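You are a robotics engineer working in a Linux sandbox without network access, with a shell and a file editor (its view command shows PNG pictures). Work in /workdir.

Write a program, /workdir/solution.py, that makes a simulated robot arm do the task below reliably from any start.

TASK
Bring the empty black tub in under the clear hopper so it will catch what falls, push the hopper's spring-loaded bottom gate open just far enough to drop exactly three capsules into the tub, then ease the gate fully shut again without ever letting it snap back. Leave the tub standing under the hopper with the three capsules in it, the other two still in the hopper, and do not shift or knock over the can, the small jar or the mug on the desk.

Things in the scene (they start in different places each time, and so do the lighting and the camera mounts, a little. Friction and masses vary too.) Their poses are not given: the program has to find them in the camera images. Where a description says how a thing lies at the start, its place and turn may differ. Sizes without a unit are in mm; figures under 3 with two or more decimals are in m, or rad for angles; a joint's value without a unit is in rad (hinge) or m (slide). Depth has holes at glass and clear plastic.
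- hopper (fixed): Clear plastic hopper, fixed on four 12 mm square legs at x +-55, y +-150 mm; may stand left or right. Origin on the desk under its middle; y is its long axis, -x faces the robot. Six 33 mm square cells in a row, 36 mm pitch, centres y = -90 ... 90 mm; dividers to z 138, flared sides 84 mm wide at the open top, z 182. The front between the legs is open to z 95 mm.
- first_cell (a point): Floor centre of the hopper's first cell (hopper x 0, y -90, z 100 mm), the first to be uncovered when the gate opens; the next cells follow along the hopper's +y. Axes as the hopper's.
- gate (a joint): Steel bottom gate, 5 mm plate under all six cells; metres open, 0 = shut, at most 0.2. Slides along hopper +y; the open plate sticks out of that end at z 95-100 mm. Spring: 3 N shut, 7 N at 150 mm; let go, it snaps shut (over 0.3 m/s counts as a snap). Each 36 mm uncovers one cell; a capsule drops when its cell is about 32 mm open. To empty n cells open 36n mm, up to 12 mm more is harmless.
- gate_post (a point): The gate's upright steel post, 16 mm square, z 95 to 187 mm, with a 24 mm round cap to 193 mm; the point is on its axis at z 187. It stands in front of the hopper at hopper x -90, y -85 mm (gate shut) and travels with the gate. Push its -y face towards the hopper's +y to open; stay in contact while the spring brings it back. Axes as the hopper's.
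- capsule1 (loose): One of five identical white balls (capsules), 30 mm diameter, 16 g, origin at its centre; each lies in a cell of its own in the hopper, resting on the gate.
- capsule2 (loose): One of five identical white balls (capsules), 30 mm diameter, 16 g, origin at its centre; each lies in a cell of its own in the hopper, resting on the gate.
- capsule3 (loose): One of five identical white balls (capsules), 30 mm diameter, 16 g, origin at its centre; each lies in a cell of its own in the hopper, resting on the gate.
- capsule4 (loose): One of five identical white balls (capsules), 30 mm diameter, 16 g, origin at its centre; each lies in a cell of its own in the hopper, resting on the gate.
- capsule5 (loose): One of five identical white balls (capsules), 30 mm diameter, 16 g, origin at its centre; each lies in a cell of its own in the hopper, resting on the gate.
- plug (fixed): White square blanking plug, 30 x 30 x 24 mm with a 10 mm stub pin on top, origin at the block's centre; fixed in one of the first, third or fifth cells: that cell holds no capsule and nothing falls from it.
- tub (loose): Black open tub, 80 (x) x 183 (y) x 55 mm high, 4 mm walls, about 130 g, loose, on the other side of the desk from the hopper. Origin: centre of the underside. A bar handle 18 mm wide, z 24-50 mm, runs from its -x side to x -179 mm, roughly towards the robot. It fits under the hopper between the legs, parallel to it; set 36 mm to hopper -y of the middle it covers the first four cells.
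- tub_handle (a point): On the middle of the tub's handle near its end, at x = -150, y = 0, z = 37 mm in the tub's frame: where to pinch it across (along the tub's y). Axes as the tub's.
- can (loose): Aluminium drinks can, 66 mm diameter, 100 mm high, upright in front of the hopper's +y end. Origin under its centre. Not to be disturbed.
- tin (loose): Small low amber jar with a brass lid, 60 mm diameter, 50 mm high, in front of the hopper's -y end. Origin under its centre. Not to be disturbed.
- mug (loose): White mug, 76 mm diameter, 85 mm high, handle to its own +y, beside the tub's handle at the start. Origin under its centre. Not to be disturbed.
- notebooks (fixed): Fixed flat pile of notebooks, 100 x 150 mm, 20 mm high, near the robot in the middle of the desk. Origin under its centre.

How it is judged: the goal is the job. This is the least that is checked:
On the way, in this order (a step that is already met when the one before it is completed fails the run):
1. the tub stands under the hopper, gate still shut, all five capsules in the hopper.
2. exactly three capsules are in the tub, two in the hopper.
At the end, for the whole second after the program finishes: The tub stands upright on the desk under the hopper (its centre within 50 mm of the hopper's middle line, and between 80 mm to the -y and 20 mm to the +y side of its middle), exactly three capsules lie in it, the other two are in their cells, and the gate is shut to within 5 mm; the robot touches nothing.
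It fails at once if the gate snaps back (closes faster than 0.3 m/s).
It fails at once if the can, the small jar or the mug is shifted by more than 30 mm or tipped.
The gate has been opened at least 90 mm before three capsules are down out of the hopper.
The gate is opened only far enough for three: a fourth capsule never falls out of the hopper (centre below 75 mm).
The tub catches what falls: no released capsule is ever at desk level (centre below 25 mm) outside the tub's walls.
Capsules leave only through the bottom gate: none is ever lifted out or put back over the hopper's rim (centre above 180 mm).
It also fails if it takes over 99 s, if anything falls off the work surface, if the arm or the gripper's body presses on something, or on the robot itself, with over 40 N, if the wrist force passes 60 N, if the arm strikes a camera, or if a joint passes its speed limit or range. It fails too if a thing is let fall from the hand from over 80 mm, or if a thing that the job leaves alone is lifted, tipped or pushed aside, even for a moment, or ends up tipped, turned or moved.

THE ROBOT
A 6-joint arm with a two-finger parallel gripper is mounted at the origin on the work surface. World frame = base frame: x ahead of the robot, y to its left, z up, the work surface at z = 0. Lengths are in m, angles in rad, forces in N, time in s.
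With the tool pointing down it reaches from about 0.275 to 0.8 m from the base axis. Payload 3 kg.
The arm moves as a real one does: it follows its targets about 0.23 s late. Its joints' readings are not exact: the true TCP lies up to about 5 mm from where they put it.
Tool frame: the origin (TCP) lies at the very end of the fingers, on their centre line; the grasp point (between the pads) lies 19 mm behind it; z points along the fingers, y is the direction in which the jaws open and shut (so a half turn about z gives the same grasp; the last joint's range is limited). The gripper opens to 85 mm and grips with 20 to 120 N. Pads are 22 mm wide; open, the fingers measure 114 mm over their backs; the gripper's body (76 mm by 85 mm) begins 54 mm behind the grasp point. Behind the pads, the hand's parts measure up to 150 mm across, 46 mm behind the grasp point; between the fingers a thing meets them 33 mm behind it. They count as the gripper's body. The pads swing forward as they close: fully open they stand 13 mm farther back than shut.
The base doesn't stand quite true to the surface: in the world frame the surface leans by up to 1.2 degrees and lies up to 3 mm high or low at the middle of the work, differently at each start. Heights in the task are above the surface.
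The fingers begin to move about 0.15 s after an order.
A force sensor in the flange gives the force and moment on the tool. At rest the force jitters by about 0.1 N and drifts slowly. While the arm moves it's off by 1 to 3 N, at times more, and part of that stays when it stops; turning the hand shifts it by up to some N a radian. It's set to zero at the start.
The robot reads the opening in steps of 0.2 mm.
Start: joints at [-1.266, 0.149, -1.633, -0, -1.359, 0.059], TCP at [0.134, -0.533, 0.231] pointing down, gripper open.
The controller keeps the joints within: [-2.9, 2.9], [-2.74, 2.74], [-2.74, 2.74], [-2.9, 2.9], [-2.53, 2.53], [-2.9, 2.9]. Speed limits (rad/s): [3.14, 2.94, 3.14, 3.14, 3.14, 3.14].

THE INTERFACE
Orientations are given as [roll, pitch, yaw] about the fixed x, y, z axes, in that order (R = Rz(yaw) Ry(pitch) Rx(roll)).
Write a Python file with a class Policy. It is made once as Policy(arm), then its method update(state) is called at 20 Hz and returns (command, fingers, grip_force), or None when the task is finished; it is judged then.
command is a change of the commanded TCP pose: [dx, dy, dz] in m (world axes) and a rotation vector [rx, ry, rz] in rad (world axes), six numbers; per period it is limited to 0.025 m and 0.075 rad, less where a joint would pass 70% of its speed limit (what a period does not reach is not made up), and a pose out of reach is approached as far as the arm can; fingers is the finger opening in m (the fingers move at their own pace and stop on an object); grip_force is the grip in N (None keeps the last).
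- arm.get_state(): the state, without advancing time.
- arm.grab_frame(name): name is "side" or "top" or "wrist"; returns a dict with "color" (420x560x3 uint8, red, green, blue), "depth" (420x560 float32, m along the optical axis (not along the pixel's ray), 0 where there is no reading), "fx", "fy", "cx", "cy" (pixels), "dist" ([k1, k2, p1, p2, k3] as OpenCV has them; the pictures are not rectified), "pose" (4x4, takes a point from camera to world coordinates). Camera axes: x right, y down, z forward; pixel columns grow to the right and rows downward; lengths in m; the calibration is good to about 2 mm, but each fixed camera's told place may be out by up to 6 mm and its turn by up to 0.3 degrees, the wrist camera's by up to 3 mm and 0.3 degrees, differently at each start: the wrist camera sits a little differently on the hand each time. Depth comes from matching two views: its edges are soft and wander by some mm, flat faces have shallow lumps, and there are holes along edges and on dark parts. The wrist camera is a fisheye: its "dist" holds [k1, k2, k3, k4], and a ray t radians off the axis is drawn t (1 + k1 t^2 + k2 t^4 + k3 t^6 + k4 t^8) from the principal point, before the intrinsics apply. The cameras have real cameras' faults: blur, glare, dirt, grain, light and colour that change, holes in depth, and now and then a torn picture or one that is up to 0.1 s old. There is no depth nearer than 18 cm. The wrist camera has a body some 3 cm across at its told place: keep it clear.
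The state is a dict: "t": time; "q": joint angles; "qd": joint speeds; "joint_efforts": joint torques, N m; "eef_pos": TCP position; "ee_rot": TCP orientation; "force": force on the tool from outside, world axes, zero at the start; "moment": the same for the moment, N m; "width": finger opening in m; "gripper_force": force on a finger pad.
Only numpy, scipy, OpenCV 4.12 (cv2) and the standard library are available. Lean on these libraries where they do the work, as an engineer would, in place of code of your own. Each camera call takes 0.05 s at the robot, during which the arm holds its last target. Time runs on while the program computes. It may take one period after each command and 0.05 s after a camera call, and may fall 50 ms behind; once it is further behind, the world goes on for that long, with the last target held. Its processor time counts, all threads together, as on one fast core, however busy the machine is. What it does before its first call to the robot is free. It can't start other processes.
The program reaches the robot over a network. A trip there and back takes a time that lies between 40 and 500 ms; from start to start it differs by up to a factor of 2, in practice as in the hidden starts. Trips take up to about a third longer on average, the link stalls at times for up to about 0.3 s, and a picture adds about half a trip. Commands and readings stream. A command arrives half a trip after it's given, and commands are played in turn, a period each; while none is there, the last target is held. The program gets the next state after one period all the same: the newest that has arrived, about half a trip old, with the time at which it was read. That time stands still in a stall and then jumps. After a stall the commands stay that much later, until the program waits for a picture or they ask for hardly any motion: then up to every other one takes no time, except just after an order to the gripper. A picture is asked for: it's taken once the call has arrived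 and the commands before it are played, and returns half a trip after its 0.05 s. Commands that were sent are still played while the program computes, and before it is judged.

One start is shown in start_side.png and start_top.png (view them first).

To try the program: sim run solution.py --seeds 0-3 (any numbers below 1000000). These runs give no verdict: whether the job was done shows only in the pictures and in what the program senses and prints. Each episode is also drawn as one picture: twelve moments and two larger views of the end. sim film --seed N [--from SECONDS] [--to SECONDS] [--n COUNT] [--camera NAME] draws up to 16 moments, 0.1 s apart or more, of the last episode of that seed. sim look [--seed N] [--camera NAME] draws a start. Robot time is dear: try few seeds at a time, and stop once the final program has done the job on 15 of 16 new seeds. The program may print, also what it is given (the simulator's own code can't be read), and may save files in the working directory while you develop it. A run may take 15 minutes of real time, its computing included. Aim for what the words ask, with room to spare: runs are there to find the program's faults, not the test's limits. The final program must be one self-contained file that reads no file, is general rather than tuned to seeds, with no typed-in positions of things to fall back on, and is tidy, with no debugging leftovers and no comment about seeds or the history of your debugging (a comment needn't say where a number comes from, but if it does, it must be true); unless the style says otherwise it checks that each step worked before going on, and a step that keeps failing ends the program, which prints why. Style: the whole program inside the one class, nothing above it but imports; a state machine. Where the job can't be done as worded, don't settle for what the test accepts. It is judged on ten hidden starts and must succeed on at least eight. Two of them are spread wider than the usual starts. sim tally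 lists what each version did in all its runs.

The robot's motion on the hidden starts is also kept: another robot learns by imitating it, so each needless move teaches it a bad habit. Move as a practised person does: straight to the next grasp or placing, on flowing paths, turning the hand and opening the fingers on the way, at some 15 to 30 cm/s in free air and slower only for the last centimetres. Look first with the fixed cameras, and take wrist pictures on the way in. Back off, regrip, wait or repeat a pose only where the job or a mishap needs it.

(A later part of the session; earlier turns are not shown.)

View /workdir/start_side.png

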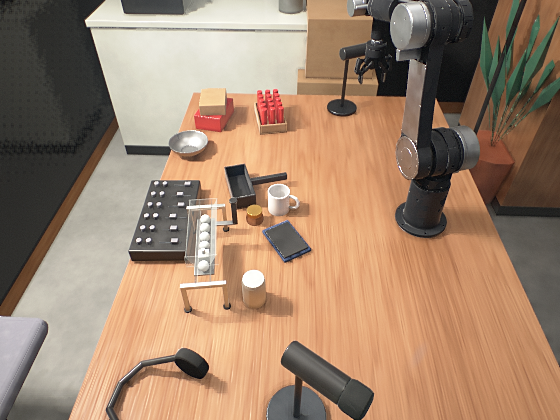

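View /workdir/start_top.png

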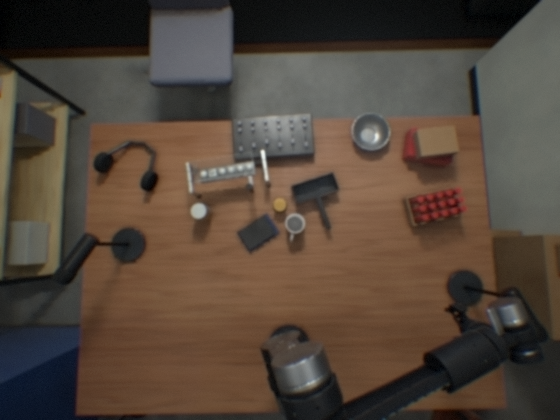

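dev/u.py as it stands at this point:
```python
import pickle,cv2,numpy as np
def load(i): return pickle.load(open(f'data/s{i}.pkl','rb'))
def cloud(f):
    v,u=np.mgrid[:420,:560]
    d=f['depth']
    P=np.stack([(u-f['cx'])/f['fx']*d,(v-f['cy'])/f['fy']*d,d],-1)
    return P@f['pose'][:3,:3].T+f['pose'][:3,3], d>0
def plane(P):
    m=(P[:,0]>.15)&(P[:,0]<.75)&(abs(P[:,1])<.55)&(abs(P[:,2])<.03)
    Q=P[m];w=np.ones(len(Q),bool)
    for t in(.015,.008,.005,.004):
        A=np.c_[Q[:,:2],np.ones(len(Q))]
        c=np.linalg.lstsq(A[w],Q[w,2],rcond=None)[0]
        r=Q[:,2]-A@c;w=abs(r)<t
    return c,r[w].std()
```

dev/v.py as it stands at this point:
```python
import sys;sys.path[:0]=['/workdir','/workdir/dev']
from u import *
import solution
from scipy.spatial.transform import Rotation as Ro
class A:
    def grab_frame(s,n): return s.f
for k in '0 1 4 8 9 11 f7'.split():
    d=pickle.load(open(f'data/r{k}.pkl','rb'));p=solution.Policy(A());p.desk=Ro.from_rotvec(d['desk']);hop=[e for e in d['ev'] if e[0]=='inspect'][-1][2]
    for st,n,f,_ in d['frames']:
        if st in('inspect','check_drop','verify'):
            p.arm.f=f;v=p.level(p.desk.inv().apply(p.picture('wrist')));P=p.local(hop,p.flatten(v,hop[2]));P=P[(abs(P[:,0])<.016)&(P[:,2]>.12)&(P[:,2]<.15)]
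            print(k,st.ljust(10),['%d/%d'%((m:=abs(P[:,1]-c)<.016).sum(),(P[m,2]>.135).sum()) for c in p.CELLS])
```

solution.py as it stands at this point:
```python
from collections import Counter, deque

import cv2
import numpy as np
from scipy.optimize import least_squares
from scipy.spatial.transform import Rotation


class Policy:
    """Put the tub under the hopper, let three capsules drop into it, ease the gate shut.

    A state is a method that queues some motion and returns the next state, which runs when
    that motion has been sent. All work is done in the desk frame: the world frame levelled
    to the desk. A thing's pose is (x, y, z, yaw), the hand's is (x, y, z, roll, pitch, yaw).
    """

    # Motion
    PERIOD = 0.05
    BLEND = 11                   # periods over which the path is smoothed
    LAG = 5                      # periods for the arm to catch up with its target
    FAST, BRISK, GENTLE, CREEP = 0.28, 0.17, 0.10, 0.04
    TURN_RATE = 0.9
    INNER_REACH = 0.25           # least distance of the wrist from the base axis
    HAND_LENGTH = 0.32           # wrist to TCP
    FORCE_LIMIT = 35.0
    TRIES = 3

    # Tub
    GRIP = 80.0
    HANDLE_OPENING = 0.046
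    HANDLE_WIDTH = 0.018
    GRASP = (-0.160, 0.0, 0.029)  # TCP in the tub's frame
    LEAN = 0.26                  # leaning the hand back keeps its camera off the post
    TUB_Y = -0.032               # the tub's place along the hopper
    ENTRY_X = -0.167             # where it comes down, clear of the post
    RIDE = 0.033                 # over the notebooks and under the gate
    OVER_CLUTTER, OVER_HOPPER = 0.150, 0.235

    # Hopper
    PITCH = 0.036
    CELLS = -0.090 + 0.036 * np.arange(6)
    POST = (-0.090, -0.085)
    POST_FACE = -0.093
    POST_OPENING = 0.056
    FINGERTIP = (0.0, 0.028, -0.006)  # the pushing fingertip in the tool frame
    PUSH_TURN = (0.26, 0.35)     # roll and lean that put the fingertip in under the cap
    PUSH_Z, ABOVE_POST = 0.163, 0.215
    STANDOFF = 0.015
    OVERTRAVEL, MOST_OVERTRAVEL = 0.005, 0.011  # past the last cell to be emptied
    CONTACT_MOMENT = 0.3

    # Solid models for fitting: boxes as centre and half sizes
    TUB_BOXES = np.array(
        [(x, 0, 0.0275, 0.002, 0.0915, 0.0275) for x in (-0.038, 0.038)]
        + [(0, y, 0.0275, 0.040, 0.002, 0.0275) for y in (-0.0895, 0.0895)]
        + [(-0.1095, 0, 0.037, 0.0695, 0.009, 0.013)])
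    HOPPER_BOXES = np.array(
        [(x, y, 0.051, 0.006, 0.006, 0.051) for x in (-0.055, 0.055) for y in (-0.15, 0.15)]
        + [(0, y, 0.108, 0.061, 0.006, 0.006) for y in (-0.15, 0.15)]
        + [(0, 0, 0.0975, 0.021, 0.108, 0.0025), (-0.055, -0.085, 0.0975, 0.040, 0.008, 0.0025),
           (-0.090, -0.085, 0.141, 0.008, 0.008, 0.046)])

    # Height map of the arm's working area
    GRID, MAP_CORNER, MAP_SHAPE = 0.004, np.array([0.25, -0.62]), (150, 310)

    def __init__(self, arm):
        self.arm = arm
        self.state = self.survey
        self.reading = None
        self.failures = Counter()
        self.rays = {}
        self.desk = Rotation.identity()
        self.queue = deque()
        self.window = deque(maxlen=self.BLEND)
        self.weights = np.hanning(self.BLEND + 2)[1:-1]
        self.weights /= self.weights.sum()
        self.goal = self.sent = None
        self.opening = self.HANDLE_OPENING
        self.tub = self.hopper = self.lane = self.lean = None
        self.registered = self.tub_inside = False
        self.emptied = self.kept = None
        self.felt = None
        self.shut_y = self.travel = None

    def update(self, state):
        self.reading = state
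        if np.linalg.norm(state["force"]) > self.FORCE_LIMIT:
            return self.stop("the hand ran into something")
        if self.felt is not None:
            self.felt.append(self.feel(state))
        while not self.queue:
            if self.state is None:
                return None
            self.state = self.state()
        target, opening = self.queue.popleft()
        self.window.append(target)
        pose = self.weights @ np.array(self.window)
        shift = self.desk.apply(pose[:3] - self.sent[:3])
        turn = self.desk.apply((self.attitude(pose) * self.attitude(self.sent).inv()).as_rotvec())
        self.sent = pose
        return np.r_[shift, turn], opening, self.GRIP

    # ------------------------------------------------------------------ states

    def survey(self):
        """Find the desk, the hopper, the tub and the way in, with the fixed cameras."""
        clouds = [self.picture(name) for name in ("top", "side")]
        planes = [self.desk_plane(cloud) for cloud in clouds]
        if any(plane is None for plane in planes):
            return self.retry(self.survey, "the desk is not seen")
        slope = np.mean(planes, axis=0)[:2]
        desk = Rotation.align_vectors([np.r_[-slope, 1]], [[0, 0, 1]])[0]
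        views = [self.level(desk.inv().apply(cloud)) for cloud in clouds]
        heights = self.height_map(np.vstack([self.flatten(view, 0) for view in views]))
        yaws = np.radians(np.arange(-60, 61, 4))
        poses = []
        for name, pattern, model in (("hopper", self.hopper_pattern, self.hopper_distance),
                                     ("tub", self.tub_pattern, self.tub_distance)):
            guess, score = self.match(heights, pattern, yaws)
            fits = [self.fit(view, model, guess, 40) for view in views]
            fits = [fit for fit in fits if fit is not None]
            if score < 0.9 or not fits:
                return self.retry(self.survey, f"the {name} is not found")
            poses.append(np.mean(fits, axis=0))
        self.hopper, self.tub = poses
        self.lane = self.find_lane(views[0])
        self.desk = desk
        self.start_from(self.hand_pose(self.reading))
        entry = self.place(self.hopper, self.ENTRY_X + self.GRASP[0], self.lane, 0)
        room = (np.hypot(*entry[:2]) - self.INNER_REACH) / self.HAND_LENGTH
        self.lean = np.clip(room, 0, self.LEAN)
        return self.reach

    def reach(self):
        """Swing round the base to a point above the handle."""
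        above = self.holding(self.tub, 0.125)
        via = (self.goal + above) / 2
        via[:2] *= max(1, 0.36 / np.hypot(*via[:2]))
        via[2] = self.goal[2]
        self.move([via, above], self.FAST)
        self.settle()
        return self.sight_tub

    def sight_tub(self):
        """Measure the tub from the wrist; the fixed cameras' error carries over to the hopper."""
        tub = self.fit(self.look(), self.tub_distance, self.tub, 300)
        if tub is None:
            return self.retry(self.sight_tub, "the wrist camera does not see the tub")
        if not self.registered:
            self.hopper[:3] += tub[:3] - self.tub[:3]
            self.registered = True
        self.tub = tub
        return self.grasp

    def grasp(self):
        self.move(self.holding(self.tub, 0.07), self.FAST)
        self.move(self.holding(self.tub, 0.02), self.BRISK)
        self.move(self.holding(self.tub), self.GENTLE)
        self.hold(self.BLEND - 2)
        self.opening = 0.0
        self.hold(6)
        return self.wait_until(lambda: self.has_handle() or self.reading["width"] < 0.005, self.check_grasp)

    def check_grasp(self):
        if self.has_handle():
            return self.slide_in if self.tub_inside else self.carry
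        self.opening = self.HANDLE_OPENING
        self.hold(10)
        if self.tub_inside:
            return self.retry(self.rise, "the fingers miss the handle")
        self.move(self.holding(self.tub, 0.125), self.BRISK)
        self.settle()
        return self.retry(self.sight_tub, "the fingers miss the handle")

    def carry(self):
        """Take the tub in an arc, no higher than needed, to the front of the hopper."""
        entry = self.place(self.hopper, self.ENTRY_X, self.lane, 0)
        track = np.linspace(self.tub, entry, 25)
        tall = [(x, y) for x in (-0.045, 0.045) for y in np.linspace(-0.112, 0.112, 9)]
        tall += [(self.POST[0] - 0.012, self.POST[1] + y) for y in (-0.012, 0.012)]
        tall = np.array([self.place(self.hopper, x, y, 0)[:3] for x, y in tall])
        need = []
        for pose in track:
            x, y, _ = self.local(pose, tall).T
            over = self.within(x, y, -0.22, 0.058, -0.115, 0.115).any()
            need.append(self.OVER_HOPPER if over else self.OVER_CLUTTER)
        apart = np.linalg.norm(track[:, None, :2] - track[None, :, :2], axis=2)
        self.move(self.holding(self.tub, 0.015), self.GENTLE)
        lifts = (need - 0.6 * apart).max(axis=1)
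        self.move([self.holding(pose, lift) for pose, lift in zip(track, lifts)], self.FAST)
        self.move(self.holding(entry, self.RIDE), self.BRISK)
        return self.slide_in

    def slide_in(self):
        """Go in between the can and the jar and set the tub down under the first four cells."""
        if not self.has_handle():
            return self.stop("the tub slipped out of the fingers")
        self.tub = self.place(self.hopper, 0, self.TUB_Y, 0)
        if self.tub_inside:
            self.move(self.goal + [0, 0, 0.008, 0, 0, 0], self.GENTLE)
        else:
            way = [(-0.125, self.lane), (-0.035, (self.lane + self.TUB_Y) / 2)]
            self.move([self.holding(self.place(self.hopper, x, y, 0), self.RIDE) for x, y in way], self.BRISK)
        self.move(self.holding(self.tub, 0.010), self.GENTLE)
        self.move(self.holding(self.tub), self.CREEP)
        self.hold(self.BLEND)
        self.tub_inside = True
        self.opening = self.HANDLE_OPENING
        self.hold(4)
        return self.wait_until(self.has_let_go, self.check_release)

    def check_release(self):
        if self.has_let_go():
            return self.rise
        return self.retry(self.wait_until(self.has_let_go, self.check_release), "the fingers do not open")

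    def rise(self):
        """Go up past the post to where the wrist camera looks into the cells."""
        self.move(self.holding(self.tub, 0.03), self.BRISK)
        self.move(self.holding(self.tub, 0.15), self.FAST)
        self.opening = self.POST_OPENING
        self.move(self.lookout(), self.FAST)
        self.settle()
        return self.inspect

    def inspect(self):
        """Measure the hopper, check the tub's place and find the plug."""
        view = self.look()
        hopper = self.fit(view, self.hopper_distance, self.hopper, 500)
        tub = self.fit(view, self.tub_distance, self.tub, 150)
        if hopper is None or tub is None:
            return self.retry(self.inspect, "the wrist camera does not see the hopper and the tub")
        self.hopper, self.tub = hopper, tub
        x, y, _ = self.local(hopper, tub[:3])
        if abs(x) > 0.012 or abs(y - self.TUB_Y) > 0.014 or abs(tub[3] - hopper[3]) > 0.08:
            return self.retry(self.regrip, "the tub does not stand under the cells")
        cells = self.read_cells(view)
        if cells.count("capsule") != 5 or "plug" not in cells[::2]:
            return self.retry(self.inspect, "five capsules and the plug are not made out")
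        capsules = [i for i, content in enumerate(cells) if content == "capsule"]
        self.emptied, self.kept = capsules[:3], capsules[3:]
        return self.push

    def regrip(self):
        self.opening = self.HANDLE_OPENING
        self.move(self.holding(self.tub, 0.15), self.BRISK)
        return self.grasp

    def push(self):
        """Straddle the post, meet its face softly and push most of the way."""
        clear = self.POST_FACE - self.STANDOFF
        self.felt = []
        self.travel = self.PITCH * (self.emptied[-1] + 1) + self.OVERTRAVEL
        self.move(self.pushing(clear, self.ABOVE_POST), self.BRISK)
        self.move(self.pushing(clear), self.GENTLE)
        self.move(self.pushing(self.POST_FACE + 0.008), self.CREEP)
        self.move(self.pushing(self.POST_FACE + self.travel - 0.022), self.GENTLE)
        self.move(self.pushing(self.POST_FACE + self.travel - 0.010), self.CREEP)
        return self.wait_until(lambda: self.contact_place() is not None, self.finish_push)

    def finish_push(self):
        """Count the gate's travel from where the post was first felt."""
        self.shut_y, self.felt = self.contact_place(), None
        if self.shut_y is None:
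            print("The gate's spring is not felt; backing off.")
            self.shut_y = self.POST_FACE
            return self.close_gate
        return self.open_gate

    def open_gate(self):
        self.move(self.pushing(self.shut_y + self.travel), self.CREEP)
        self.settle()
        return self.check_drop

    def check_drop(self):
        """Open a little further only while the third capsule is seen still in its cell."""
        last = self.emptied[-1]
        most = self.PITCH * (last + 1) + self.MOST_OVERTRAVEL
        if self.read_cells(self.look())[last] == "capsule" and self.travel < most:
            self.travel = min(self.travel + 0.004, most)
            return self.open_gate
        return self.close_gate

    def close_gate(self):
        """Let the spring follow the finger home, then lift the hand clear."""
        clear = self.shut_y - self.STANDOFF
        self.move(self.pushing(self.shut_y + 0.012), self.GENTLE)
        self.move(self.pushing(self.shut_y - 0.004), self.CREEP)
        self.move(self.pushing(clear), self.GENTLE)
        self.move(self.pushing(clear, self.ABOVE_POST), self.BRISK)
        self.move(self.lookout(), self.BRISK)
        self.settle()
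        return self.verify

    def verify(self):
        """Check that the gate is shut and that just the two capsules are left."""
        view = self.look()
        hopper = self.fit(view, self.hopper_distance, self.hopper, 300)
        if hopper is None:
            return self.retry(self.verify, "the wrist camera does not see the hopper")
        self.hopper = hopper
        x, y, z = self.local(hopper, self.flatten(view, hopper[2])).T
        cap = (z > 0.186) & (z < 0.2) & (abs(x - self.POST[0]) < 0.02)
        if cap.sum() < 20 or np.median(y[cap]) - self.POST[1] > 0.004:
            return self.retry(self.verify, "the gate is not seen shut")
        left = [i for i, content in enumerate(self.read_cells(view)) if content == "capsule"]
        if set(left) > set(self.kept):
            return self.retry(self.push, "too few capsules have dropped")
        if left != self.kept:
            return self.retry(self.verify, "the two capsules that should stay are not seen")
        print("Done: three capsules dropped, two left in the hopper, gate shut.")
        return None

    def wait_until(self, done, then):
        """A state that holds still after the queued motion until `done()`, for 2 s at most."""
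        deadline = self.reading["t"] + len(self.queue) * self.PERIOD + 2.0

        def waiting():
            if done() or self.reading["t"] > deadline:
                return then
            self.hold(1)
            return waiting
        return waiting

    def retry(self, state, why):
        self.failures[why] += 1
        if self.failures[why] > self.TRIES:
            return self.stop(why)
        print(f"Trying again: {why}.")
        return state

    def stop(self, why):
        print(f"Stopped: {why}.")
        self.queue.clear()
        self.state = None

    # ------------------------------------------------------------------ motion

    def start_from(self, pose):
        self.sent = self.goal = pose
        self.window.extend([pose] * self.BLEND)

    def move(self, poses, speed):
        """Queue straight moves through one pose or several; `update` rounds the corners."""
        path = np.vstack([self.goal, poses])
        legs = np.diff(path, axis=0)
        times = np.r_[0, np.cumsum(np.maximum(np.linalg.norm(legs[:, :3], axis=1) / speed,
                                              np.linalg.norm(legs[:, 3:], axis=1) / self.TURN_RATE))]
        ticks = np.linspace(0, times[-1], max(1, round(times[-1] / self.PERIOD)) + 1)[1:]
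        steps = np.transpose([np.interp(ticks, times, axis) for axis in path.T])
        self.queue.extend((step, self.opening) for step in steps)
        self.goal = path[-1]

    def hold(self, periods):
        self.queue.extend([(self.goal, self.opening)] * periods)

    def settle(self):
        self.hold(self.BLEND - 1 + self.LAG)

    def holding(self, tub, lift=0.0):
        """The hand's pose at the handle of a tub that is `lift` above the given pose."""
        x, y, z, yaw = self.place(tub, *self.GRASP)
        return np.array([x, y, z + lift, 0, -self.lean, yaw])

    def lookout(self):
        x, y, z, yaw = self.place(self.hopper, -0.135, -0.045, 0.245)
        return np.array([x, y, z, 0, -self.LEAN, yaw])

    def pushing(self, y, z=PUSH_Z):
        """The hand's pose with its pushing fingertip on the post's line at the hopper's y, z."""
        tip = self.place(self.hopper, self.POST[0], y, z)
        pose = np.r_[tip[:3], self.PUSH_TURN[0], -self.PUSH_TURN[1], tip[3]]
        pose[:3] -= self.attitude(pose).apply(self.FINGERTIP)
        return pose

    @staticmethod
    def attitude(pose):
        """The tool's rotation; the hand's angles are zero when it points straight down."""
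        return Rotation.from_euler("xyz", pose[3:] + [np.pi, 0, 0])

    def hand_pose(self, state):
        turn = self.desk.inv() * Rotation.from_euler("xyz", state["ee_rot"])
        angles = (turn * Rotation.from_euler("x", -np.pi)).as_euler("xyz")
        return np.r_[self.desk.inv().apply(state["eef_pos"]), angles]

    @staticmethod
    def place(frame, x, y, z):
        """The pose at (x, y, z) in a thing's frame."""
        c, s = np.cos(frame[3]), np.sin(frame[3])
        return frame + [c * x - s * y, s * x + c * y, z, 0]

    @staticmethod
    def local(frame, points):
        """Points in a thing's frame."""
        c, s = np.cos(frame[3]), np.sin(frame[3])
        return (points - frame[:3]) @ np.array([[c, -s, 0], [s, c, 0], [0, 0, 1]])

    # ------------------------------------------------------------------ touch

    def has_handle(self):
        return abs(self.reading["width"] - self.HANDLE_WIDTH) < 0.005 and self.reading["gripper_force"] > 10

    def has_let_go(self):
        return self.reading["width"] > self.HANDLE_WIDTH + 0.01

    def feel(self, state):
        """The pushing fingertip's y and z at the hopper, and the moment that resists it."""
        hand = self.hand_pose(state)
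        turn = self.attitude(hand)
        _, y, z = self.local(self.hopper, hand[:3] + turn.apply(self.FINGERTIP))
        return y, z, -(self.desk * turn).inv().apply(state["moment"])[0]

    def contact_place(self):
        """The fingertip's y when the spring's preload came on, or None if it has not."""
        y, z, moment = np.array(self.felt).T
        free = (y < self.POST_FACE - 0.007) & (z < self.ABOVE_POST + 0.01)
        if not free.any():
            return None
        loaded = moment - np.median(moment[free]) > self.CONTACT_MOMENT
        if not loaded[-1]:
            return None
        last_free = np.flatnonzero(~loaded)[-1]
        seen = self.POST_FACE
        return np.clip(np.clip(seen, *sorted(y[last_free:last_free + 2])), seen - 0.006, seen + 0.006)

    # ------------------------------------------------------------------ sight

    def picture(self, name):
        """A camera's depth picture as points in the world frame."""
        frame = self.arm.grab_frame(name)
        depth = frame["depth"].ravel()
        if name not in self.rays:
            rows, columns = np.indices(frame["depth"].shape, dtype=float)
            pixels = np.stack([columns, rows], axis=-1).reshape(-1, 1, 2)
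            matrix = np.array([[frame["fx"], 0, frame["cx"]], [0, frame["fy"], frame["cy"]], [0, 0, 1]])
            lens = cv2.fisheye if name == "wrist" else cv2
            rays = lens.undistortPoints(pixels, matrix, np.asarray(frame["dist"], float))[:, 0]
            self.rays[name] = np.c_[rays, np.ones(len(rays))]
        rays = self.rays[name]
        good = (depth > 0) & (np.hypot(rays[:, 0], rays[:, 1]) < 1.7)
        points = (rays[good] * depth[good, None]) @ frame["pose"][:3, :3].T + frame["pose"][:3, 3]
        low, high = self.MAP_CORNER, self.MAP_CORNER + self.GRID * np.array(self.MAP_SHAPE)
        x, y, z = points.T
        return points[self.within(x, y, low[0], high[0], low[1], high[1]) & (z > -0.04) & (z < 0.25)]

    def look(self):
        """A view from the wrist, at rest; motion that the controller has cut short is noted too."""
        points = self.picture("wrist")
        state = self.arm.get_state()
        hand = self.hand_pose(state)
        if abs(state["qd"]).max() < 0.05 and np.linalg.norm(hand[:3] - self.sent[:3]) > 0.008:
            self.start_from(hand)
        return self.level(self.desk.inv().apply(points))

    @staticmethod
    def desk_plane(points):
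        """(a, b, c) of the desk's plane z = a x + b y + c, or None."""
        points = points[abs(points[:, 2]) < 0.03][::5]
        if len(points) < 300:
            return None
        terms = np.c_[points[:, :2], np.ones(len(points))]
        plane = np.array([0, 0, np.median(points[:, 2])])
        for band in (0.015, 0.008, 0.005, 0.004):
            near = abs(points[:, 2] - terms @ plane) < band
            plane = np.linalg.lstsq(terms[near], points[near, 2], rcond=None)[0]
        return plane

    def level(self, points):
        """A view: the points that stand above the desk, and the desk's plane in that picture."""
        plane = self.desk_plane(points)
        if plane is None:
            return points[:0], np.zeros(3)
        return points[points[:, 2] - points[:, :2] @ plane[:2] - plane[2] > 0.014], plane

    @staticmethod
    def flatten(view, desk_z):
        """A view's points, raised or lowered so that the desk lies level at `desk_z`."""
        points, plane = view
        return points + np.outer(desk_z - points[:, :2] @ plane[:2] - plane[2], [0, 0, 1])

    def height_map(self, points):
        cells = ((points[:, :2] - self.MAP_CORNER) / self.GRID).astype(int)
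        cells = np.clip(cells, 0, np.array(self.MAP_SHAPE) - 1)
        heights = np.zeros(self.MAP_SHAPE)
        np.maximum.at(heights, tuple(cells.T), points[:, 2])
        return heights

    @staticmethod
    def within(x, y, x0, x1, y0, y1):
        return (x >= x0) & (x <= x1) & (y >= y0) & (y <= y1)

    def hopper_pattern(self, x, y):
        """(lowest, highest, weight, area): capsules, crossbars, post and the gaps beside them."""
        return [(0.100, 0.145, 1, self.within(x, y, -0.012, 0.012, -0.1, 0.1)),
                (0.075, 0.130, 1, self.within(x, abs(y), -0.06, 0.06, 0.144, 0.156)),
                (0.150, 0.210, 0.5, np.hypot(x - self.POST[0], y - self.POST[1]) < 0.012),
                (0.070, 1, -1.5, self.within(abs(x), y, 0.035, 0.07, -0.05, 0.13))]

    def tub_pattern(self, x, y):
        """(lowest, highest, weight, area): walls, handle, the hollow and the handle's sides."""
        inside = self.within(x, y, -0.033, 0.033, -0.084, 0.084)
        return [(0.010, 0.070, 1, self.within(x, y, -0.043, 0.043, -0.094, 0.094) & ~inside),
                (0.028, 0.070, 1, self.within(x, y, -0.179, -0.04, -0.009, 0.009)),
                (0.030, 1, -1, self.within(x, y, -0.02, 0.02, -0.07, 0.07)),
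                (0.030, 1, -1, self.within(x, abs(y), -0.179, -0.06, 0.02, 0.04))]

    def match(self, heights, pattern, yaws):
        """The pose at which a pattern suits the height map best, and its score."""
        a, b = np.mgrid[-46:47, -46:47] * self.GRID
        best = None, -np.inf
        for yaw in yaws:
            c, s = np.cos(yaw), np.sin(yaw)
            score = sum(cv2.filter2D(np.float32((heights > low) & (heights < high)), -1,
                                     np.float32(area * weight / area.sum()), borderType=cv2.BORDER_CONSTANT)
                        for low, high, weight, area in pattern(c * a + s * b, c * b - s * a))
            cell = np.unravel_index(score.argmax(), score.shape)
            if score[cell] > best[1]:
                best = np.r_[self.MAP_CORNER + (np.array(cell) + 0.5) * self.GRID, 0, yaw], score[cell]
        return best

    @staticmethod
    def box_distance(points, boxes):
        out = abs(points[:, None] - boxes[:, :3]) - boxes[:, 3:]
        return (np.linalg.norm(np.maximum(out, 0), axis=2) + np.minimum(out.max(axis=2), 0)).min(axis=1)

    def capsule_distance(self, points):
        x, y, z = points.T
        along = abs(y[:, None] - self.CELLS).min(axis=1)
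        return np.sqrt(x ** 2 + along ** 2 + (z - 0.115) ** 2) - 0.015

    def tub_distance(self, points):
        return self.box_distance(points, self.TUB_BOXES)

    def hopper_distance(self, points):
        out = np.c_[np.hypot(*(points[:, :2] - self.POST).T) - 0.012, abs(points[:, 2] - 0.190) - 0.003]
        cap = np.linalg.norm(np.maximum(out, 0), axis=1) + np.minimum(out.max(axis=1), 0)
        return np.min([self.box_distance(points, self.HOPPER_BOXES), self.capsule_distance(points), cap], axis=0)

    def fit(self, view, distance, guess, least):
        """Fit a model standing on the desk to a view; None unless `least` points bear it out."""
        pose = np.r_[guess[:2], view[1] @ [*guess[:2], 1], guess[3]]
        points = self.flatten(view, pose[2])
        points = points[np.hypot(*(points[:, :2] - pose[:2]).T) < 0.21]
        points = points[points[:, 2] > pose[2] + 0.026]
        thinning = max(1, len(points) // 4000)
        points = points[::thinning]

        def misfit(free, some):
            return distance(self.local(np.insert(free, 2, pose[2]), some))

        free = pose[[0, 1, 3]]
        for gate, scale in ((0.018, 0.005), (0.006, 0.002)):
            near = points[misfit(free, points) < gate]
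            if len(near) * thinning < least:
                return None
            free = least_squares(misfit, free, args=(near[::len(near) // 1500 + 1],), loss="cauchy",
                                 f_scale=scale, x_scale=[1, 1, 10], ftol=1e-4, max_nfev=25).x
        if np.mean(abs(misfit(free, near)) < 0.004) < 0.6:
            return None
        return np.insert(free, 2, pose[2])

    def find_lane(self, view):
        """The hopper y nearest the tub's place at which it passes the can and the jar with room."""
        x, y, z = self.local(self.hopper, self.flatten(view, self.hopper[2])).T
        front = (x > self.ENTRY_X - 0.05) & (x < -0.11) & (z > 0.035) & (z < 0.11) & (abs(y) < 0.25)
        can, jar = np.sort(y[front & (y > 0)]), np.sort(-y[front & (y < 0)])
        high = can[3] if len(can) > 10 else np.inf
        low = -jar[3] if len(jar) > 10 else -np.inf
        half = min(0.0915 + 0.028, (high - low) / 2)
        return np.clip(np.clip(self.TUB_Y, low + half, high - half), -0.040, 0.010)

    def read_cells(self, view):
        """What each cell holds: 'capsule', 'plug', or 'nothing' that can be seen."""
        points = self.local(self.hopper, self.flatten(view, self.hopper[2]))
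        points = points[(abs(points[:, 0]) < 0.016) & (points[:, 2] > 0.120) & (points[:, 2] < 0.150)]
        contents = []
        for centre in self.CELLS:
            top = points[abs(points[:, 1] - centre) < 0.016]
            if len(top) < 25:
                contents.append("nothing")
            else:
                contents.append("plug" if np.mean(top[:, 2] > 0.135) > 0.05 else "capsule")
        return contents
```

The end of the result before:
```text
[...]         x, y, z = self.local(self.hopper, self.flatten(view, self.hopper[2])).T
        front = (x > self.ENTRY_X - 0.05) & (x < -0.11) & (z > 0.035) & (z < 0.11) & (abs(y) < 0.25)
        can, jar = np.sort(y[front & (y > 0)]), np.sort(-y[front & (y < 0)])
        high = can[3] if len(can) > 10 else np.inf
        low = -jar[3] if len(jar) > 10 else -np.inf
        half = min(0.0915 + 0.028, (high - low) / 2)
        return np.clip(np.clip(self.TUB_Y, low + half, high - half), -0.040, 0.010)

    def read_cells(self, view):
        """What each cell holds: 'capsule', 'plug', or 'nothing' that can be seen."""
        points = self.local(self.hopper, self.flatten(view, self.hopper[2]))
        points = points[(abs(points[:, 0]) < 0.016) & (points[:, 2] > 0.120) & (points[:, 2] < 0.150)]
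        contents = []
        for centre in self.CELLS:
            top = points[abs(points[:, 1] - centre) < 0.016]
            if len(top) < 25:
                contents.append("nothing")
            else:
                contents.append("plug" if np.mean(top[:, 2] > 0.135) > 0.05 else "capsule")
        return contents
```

```bash
cd /workdir; python3 - <<'E'
s=open('solution.py').read()
def R(a,b,n=1):
    global s
    assert s.count(a)==n,(s.count(a),a); s=s.replace(a,b)
R("self.retry(self.inspect, ","self.look_again(self.inspect, ",2)
R("self.retry(self.verify, ","self.look_again(self.verify, ",3)
R('''    def retry(self''','''    def look_again(self, state, why):
        """Retry from a little aside, so that glare or dirt falls on something else."""
        shifts = ((0.0, 0.035, 0.0), (0.0, -0.030, 0.015), (0.030, 0.0, 0.020))
        self.move(self.lookout(shifts[self.failures[why] % len(shifts)]), self.BRISK)
        self.settle()
        return self.retry(state, why)

    def retry(self''')
R('''    def lookout(self):
        x, y, z, yaw = self.place(self.hopper, -0.135, -0.045, 0.245)
''','''    def lookout(self, shift=(0, 0, 0)):
        x, y, z, yaw = self.place(self.hopper, *np.add(self.LOOKOUT, shift))
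''')
R('''    POST_OPENING''','''    LOOKOUT = (-0.135, -0.045, 0.245)  # TCP from where the wrist camera sees into the cells
    POST_OPENING''')
R('''        can, jar = np.sort''','''        front &= np.hypot(x - self.POST[0], y - self.POST[1]) > 0.04
        can, jar = np.sort''')
R("    FAST, BRISK, GENTLE, CREEP = 0.28, 0.17, 0.10, 0.04\n    TURN_RATE = 0.9\n","    FAST, BRISK, GENTLE, CREEP = 0.28, 0.17, 0.10, 0.04  # m/s\n    TURN_RATE = 0.9              # rad/s\n")
R("    TRIES = 3","    RETRIES = 3");R("self.TRIES","self.RETRIES")
R('''"""A view from the wrist, at rest; motion that the controller has cut short is noted too."""''','''"""A view from the wrist. If the arm has come to rest off its target, plan on from there."""''')
R('''"""The fingertip's y when the spring's preload came on, or None if it has not."""''','''"""The fingertip's y when the spring's preload came on, or None if it has not.

        Touch brackets the place between two readings; sight picks within the bracket and bounds it.
        """''')
open('solution.py','w').write(s)
E
python3 - <<'E'
import sys;sys.path[:0]=['/workdir','/workdir/dev']
from u import *
import solution
class A:
    def __init__(s,d):s.d=d
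    def grab_frame(s,n):return s.d[n][0]
for i in range(12):
    d=load(i);p=solution.Policy(A(d));p.reading=d['state'];p.survey();print('%.3f'%p.lane,end=' ')
p.goal=p.lookout()
for k in range(4): r=p.look_again(p.inspect,'x');print(r is not None,len(p.queue),p.local(p.hopper,p.goal[:3]).round(3))
E
sim run solution.py --seeds 100-103 | tee dev/final.log; sim film --seed 100 --from 17 --to 18.5 --n 4 --camera wrist; sim tally | tail -2
```

```text
-0.032 -0.032 -0.032 -0.032 -0.032 -0.032 -0.032 -0.032 -0.032 -0.032 -0.032 -0.034 Trying again: x.
True 19 [-0.135 -0.01   0.245]
Trying again: x.
True 42 [-0.135 -0.075  0.26 ]
Trying again: x.
True 62 [-0.105 -0.045  0.265]
Stopped: x.
False 0 [-0.135 -0.01   0.245]
seed 100: ran (22.37 s, 0.91 s of it while the program computed)
  peaks (forces smoothed over 0.04 s; joint_speed as a share of its limit): {'wrist_N': 8.15, 'joint_speed': 0.4}
  printed:
    Done: three capsules dropped, two left in the hopper, gate shut.
seed 101: ran (23.45 s, 0.89 s of it while the program computed)
  peaks (forces smoothed over 0.04 s; joint_speed as a share of its limit): {'wrist_N': 8.53, 'joint_speed': 0.27}
  printed:
    Done: three capsules dropped, two left in the hopper, gate shut.
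seed 102: ran (21.7 s, 0.9 s of it while the program computed)
  peaks (forces smoothed over 0.04 s; joint_speed as a share of its limit): {'wrist_N': 7.16, 'joint_speed': 0.37}
  printed:
    Done: three capsules dropped, two left in the hopper, gate shut.
seed 103: ran (23.99 s, 0.88 s of it while the program computed)
  peaks (forces smoothed over 0.04 s; joint_speed as a share of its limit): {'wrist_N': 10.13, 'joint_speed': 0.3}
  printed:
    Done: three capsules dropped, two left in the hopper, gate shut.
seed 100 drawn, picture: /workdir/pics/film_27_100.png
seed 101 drawn, picture: /workdir/pics/film_27_101.png
seed 102 drawn, picture: /workdir/pics/film_27_102.png
seed 103 drawn, picture: /workdir/pics/film_27_103.png
4 run
picture: /workdir/pics/part_1_100.png
version 11, dev/fault.py: 1 runs, on seeds 7; peak wrist force 10 N, highest fall 59 mm, largest shift of a thing to be left alone 0 mm
version 12, solution.py as it stands: 4 runs, on seeds 100-103; peak wrist force 10 N, highest fall 70 mm, largest shift of a thing to be left alone 0 mm
```

View /workdir/pics/part_1_100.png

```bash
cd /workdir; sim run solution.py --seeds 104-109 | tee -a dev/final.log | grep -v 'drawn\|printed:'; sim tally | tail -1
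```

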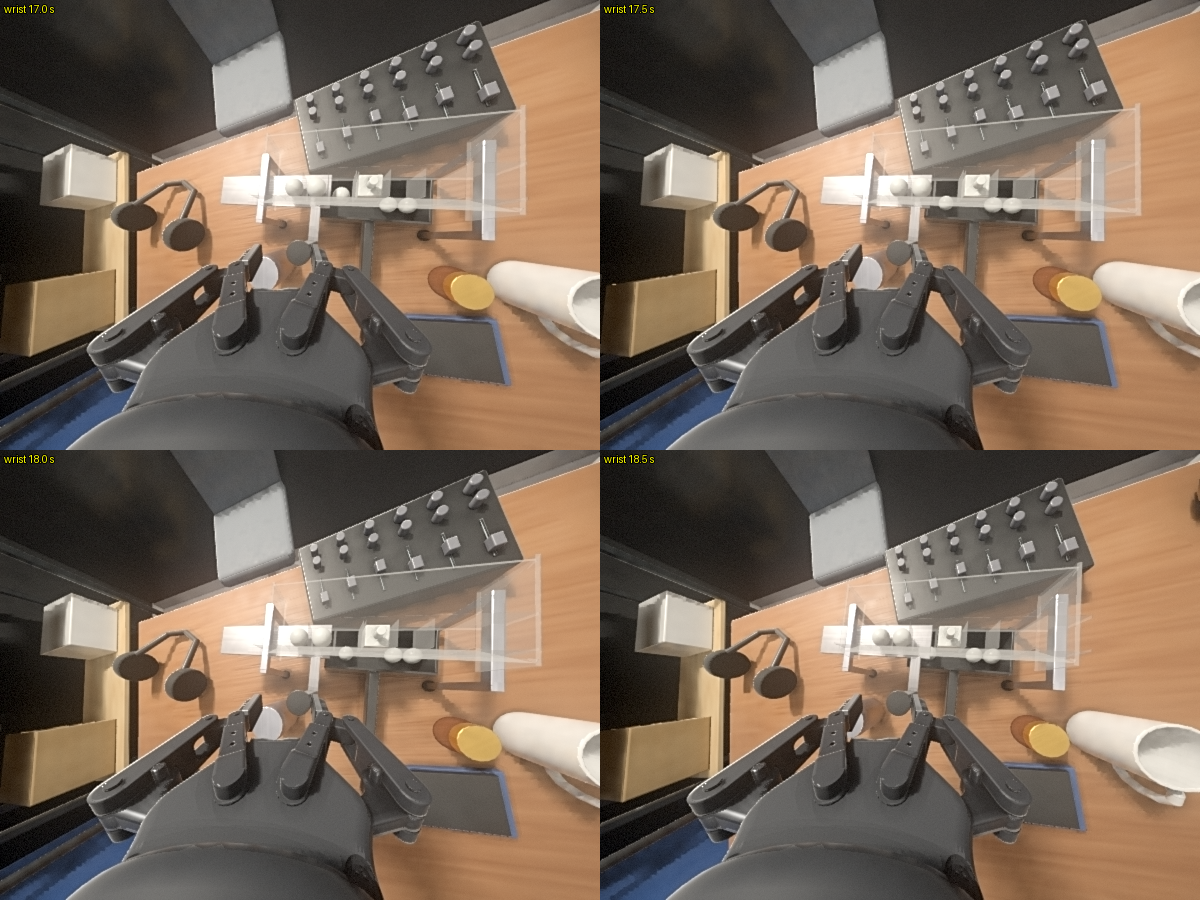

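```text
seed 104: ran (21.93 s, 0.84 s of it while the program computed)
  peaks (forces smoothed over 0.04 s; joint_speed as a share of its limit): {'wrist_N': 8.27, 'joint_speed': 0.31}
    Done: three capsules dropped, two left in the hopper, gate shut.
seed 105: ran (23.22 s, 0.87 s of it while the program computed)
  peaks (forces smoothed over 0.04 s; joint_speed as a share of its limit): {'wrist_N': 7.72, 'joint_speed': 0.27}
    Done: three capsules dropped, two left in the hopper, gate shut.
seed 106: ran (23.12 s, 0.86 s of it while the program computed)
  peaks (forces smoothed over 0.04 s; joint_speed as a share of its limit): {'wrist_N': 7.2, 'joint_speed': 0.29}
    Done: three capsules dropped, two left in the hopper, gate shut.
seed 107: ran (22.16 s, 0.93 s of it while the program computed)
  peaks (forces smoothed over 0.04 s; joint_speed as a share of its limit): {'wrist_N': 9.32, 'joint_speed': 0.28}
    Done: three capsules dropped, two left in the hopper, gate shut.
seed 108: ran (21.76 s, 0.84 s of it while the program computed)
  peaks (forces smoothed over 0.04 s; joint_speed as a share of its limit): {'wrist_N': 8.85, 'joint_speed': 0.36}
    Done: three capsules dropped, two left in the hopper, gate shut.
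seed 109: ran (24.09 s, 0.77 s of it while the program computed)
  peaks (forces smoothed over 0.04 s; joint_speed as a share of its limit): {'wrist_N': 8.29, 'joint_speed': 0.28}
    Done: three capsules dropped, two left in the hopper, gate shut.
6 run
version 12, solution.py as it stands: 10 runs, on seeds 100-109; peak wrist force 10 N, highest fall 73 mm, largest shift of a thing to be left alone 0 mm
```

```bash
cd /workdir; sim run solution.py --seeds 110-115 | tee -a dev/final.log | grep -v 'drawn\|printed:'; sim tally | tail -1
cat > dev/m.py <<'E'
import re,subprocess,cv2,numpy as np
log=open('dev/final.log').read();A=[];B=[]
for s,T in re.findall(r'seed (\d+): ran \(([\d.]+) s',log):
    T=float(T)
    o=subprocess.run(f'sim film --seed {s} --from {T-4.7:.1f} --to {T-4.3:.1f} --n 4 --camera wrist',shell=True,capture_output=True,text=True).stdout
    im=cv2.imread(o.split()[-1])[130:300,190:520];im=cv2.resize(im,None,fx=1.5,fy=1.5);cv2.putText(im,s,(5,25),0,.8,(0,255,255),2);A.append(im)
    f=cv2.imread(re.search(r'seed %s drawn, picture: (\S+)'%s,log)[1])[675+100:675+280,140:420];f=cv2.resize(f,None,fx=1.7,fy=1.7);cv2.putText(f,s,(5,25),0,.8,(0,255,255),2);B.append(f)
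for n,X in(('open',A),('end',B)): cv2.imwrite(f'pics/{n}.png',np.vstack([np.hstack(X[i:i+4]) for i in range(0,16,4)]))
E
python3 dev/m.py
```

View /workdir/pics/open.png

View /workdir/pics/end.png

```text
seed 110: ran (23.85 s, 0.89 s of it while the program computed)
  peaks (forces smoothed over 0.04 s; joint_speed as a share of its limit): {'wrist_N': 10.65, 'joint_speed': 0.26}
    Done: three capsules dropped, two left in the hopper, gate shut.
seed 111: ran (21.34 s, 0.84 s of it while the program computed)
  peaks (forces smoothed over 0.04 s; joint_speed as a share of its limit): {'wrist_N': 8.48, 'joint_speed': 0.33}
    Done: three capsules dropped, two left in the hopper, gate shut.
seed 112: ran (22.47 s, 0.88 s of it while the program computed)
  peaks (forces smoothed over 0.04 s; joint_speed as a share of its limit): {'wrist_N': 8.09, 'joint_speed': 0.36}
    Done: three capsules dropped, two left in the hopper, gate shut.
seed 113: ran (23.72 s, 0.83 s of it while the program computed)
  peaks (forces smoothed over 0.04 s; joint_speed as a share of its limit): {'wrist_N': 9.71, 'joint_speed': 0.26}
    Done: three capsules dropped, two left in the hopper, gate shut.
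seed 114: ran (21.96 s, 0.79 s of it while the program computed)
  peaks (forces smoothed over 0.04 s; joint_speed as a share of its limit): {'wrist_N': 7.3, 'joint_speed': 0.27}
    Done: three capsules dropped, two left in the hopper, gate shut.
seed 115: ran (23.07 s, 0.85 s of it while the program computed)
  peaks (forces smoothed over 0.04 s; joint_speed as a share of its limit): {'wrist_N': 8.73, 'joint_speed': 0.37}
    Done: three capsules dropped, two left in the hopper, gate shut.
6 run
version 12, solution.py as it stands: 16 runs, on seeds 100-115; peak wrist force 11 N, highest fall 73 mm, largest shift of a thing to be left alone 0 mm
```

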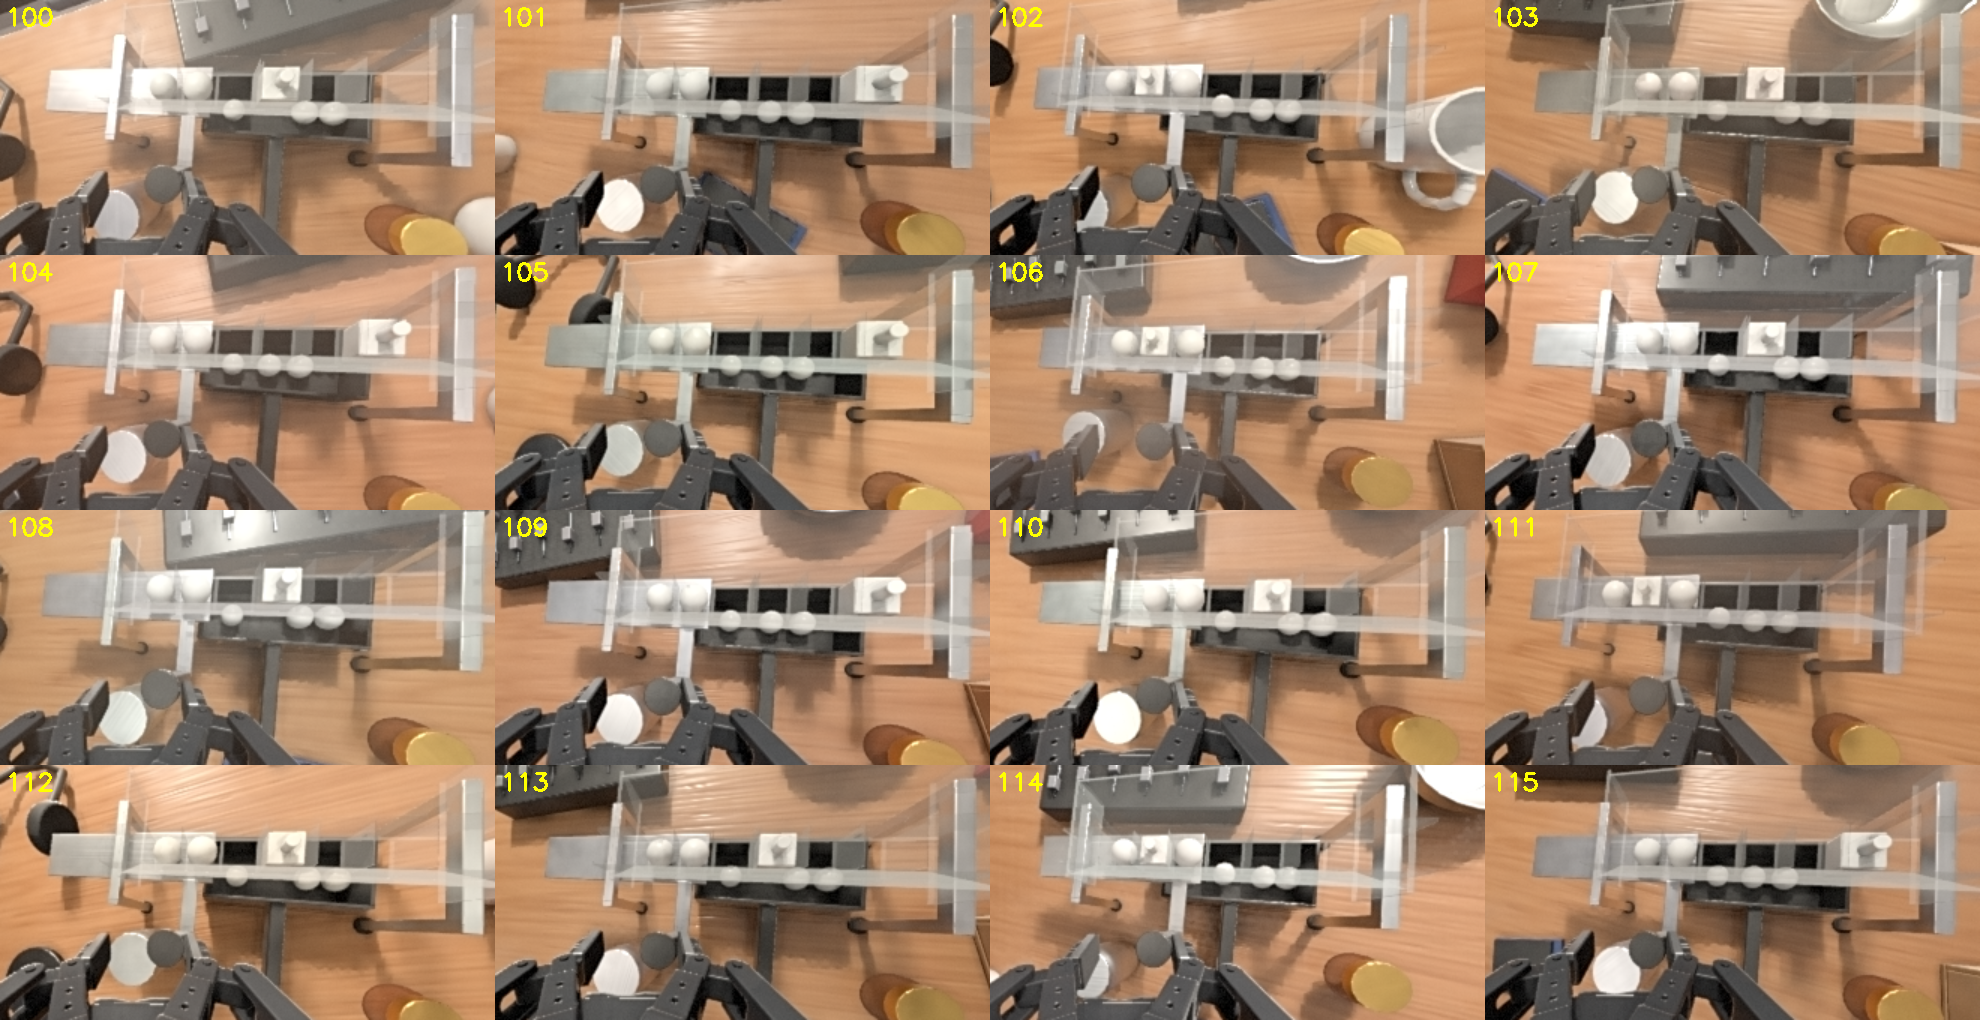

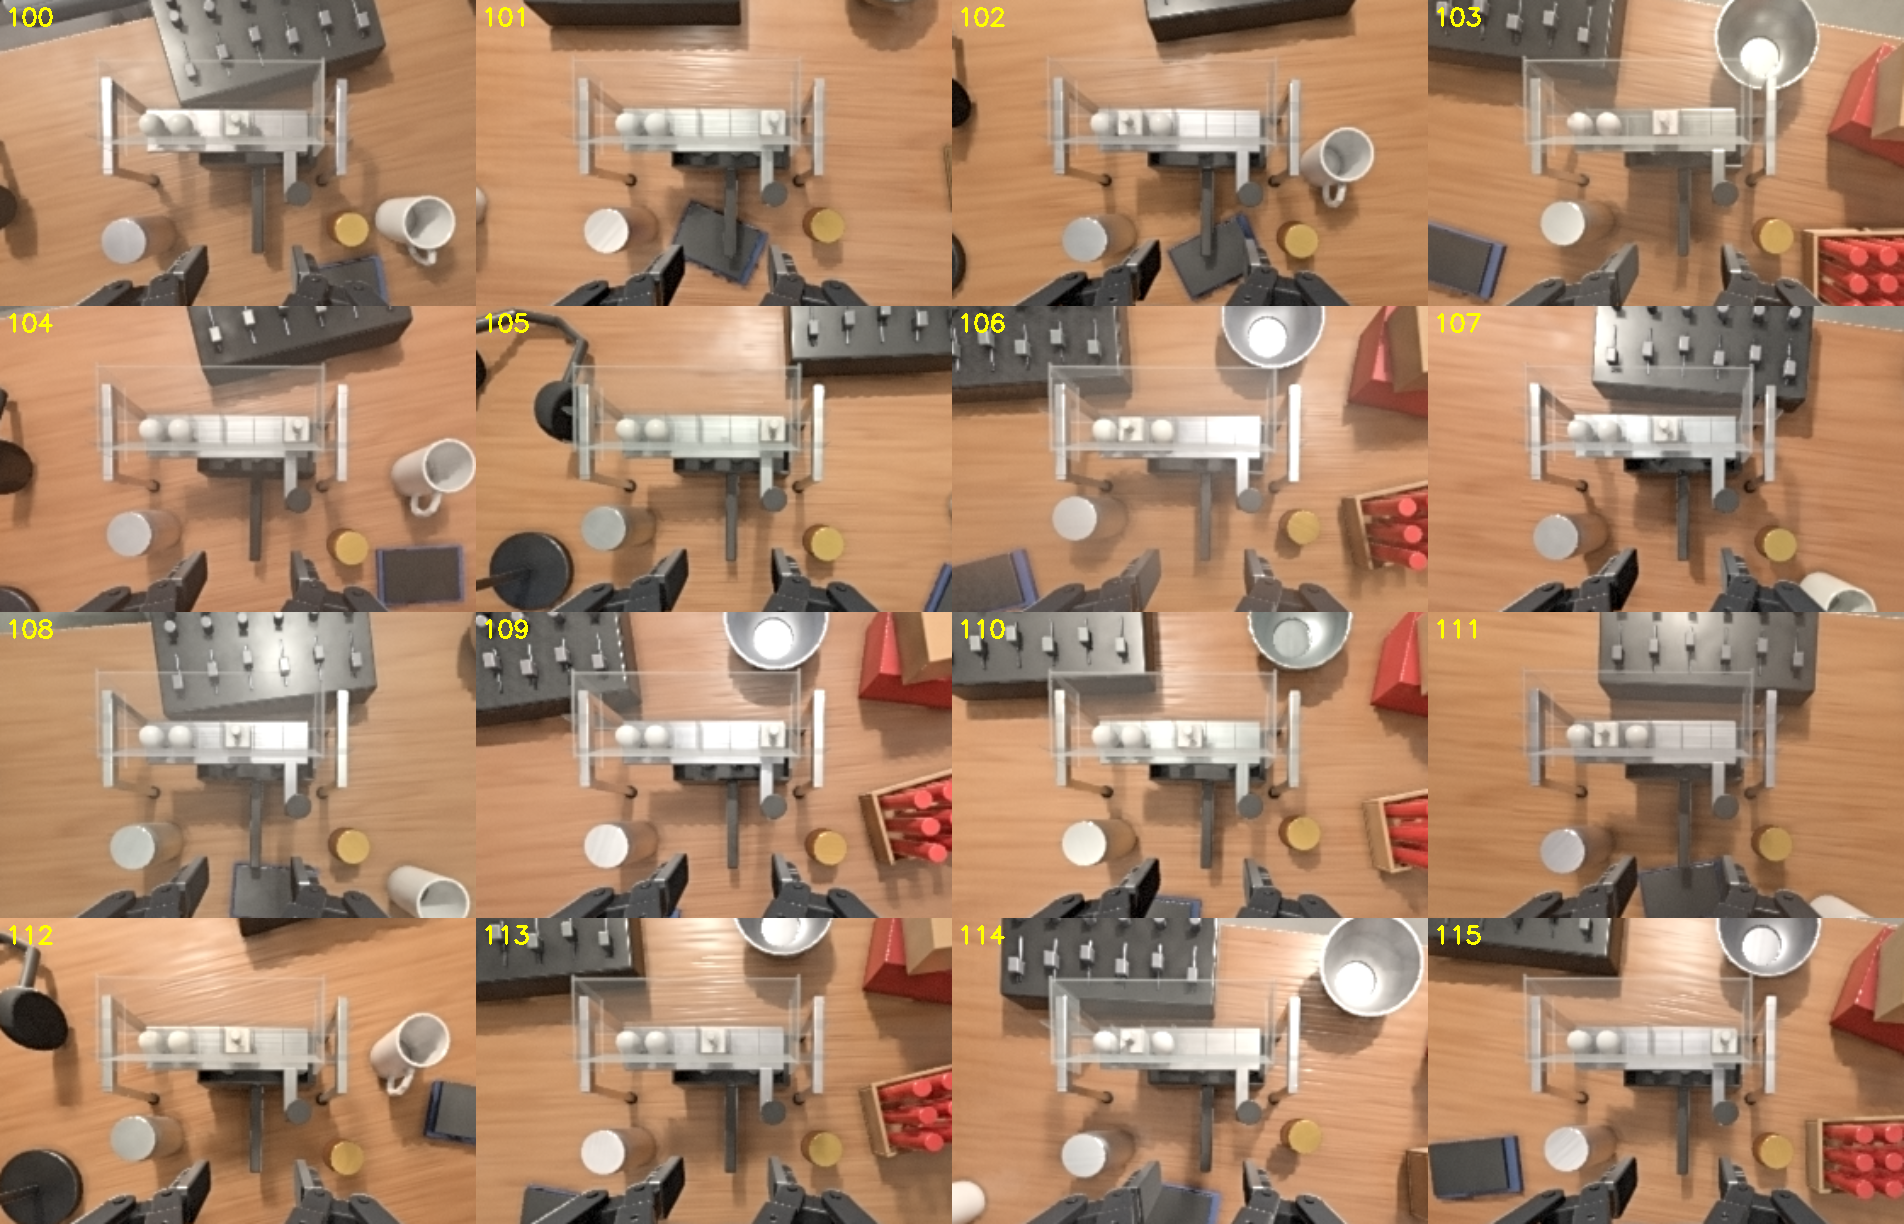

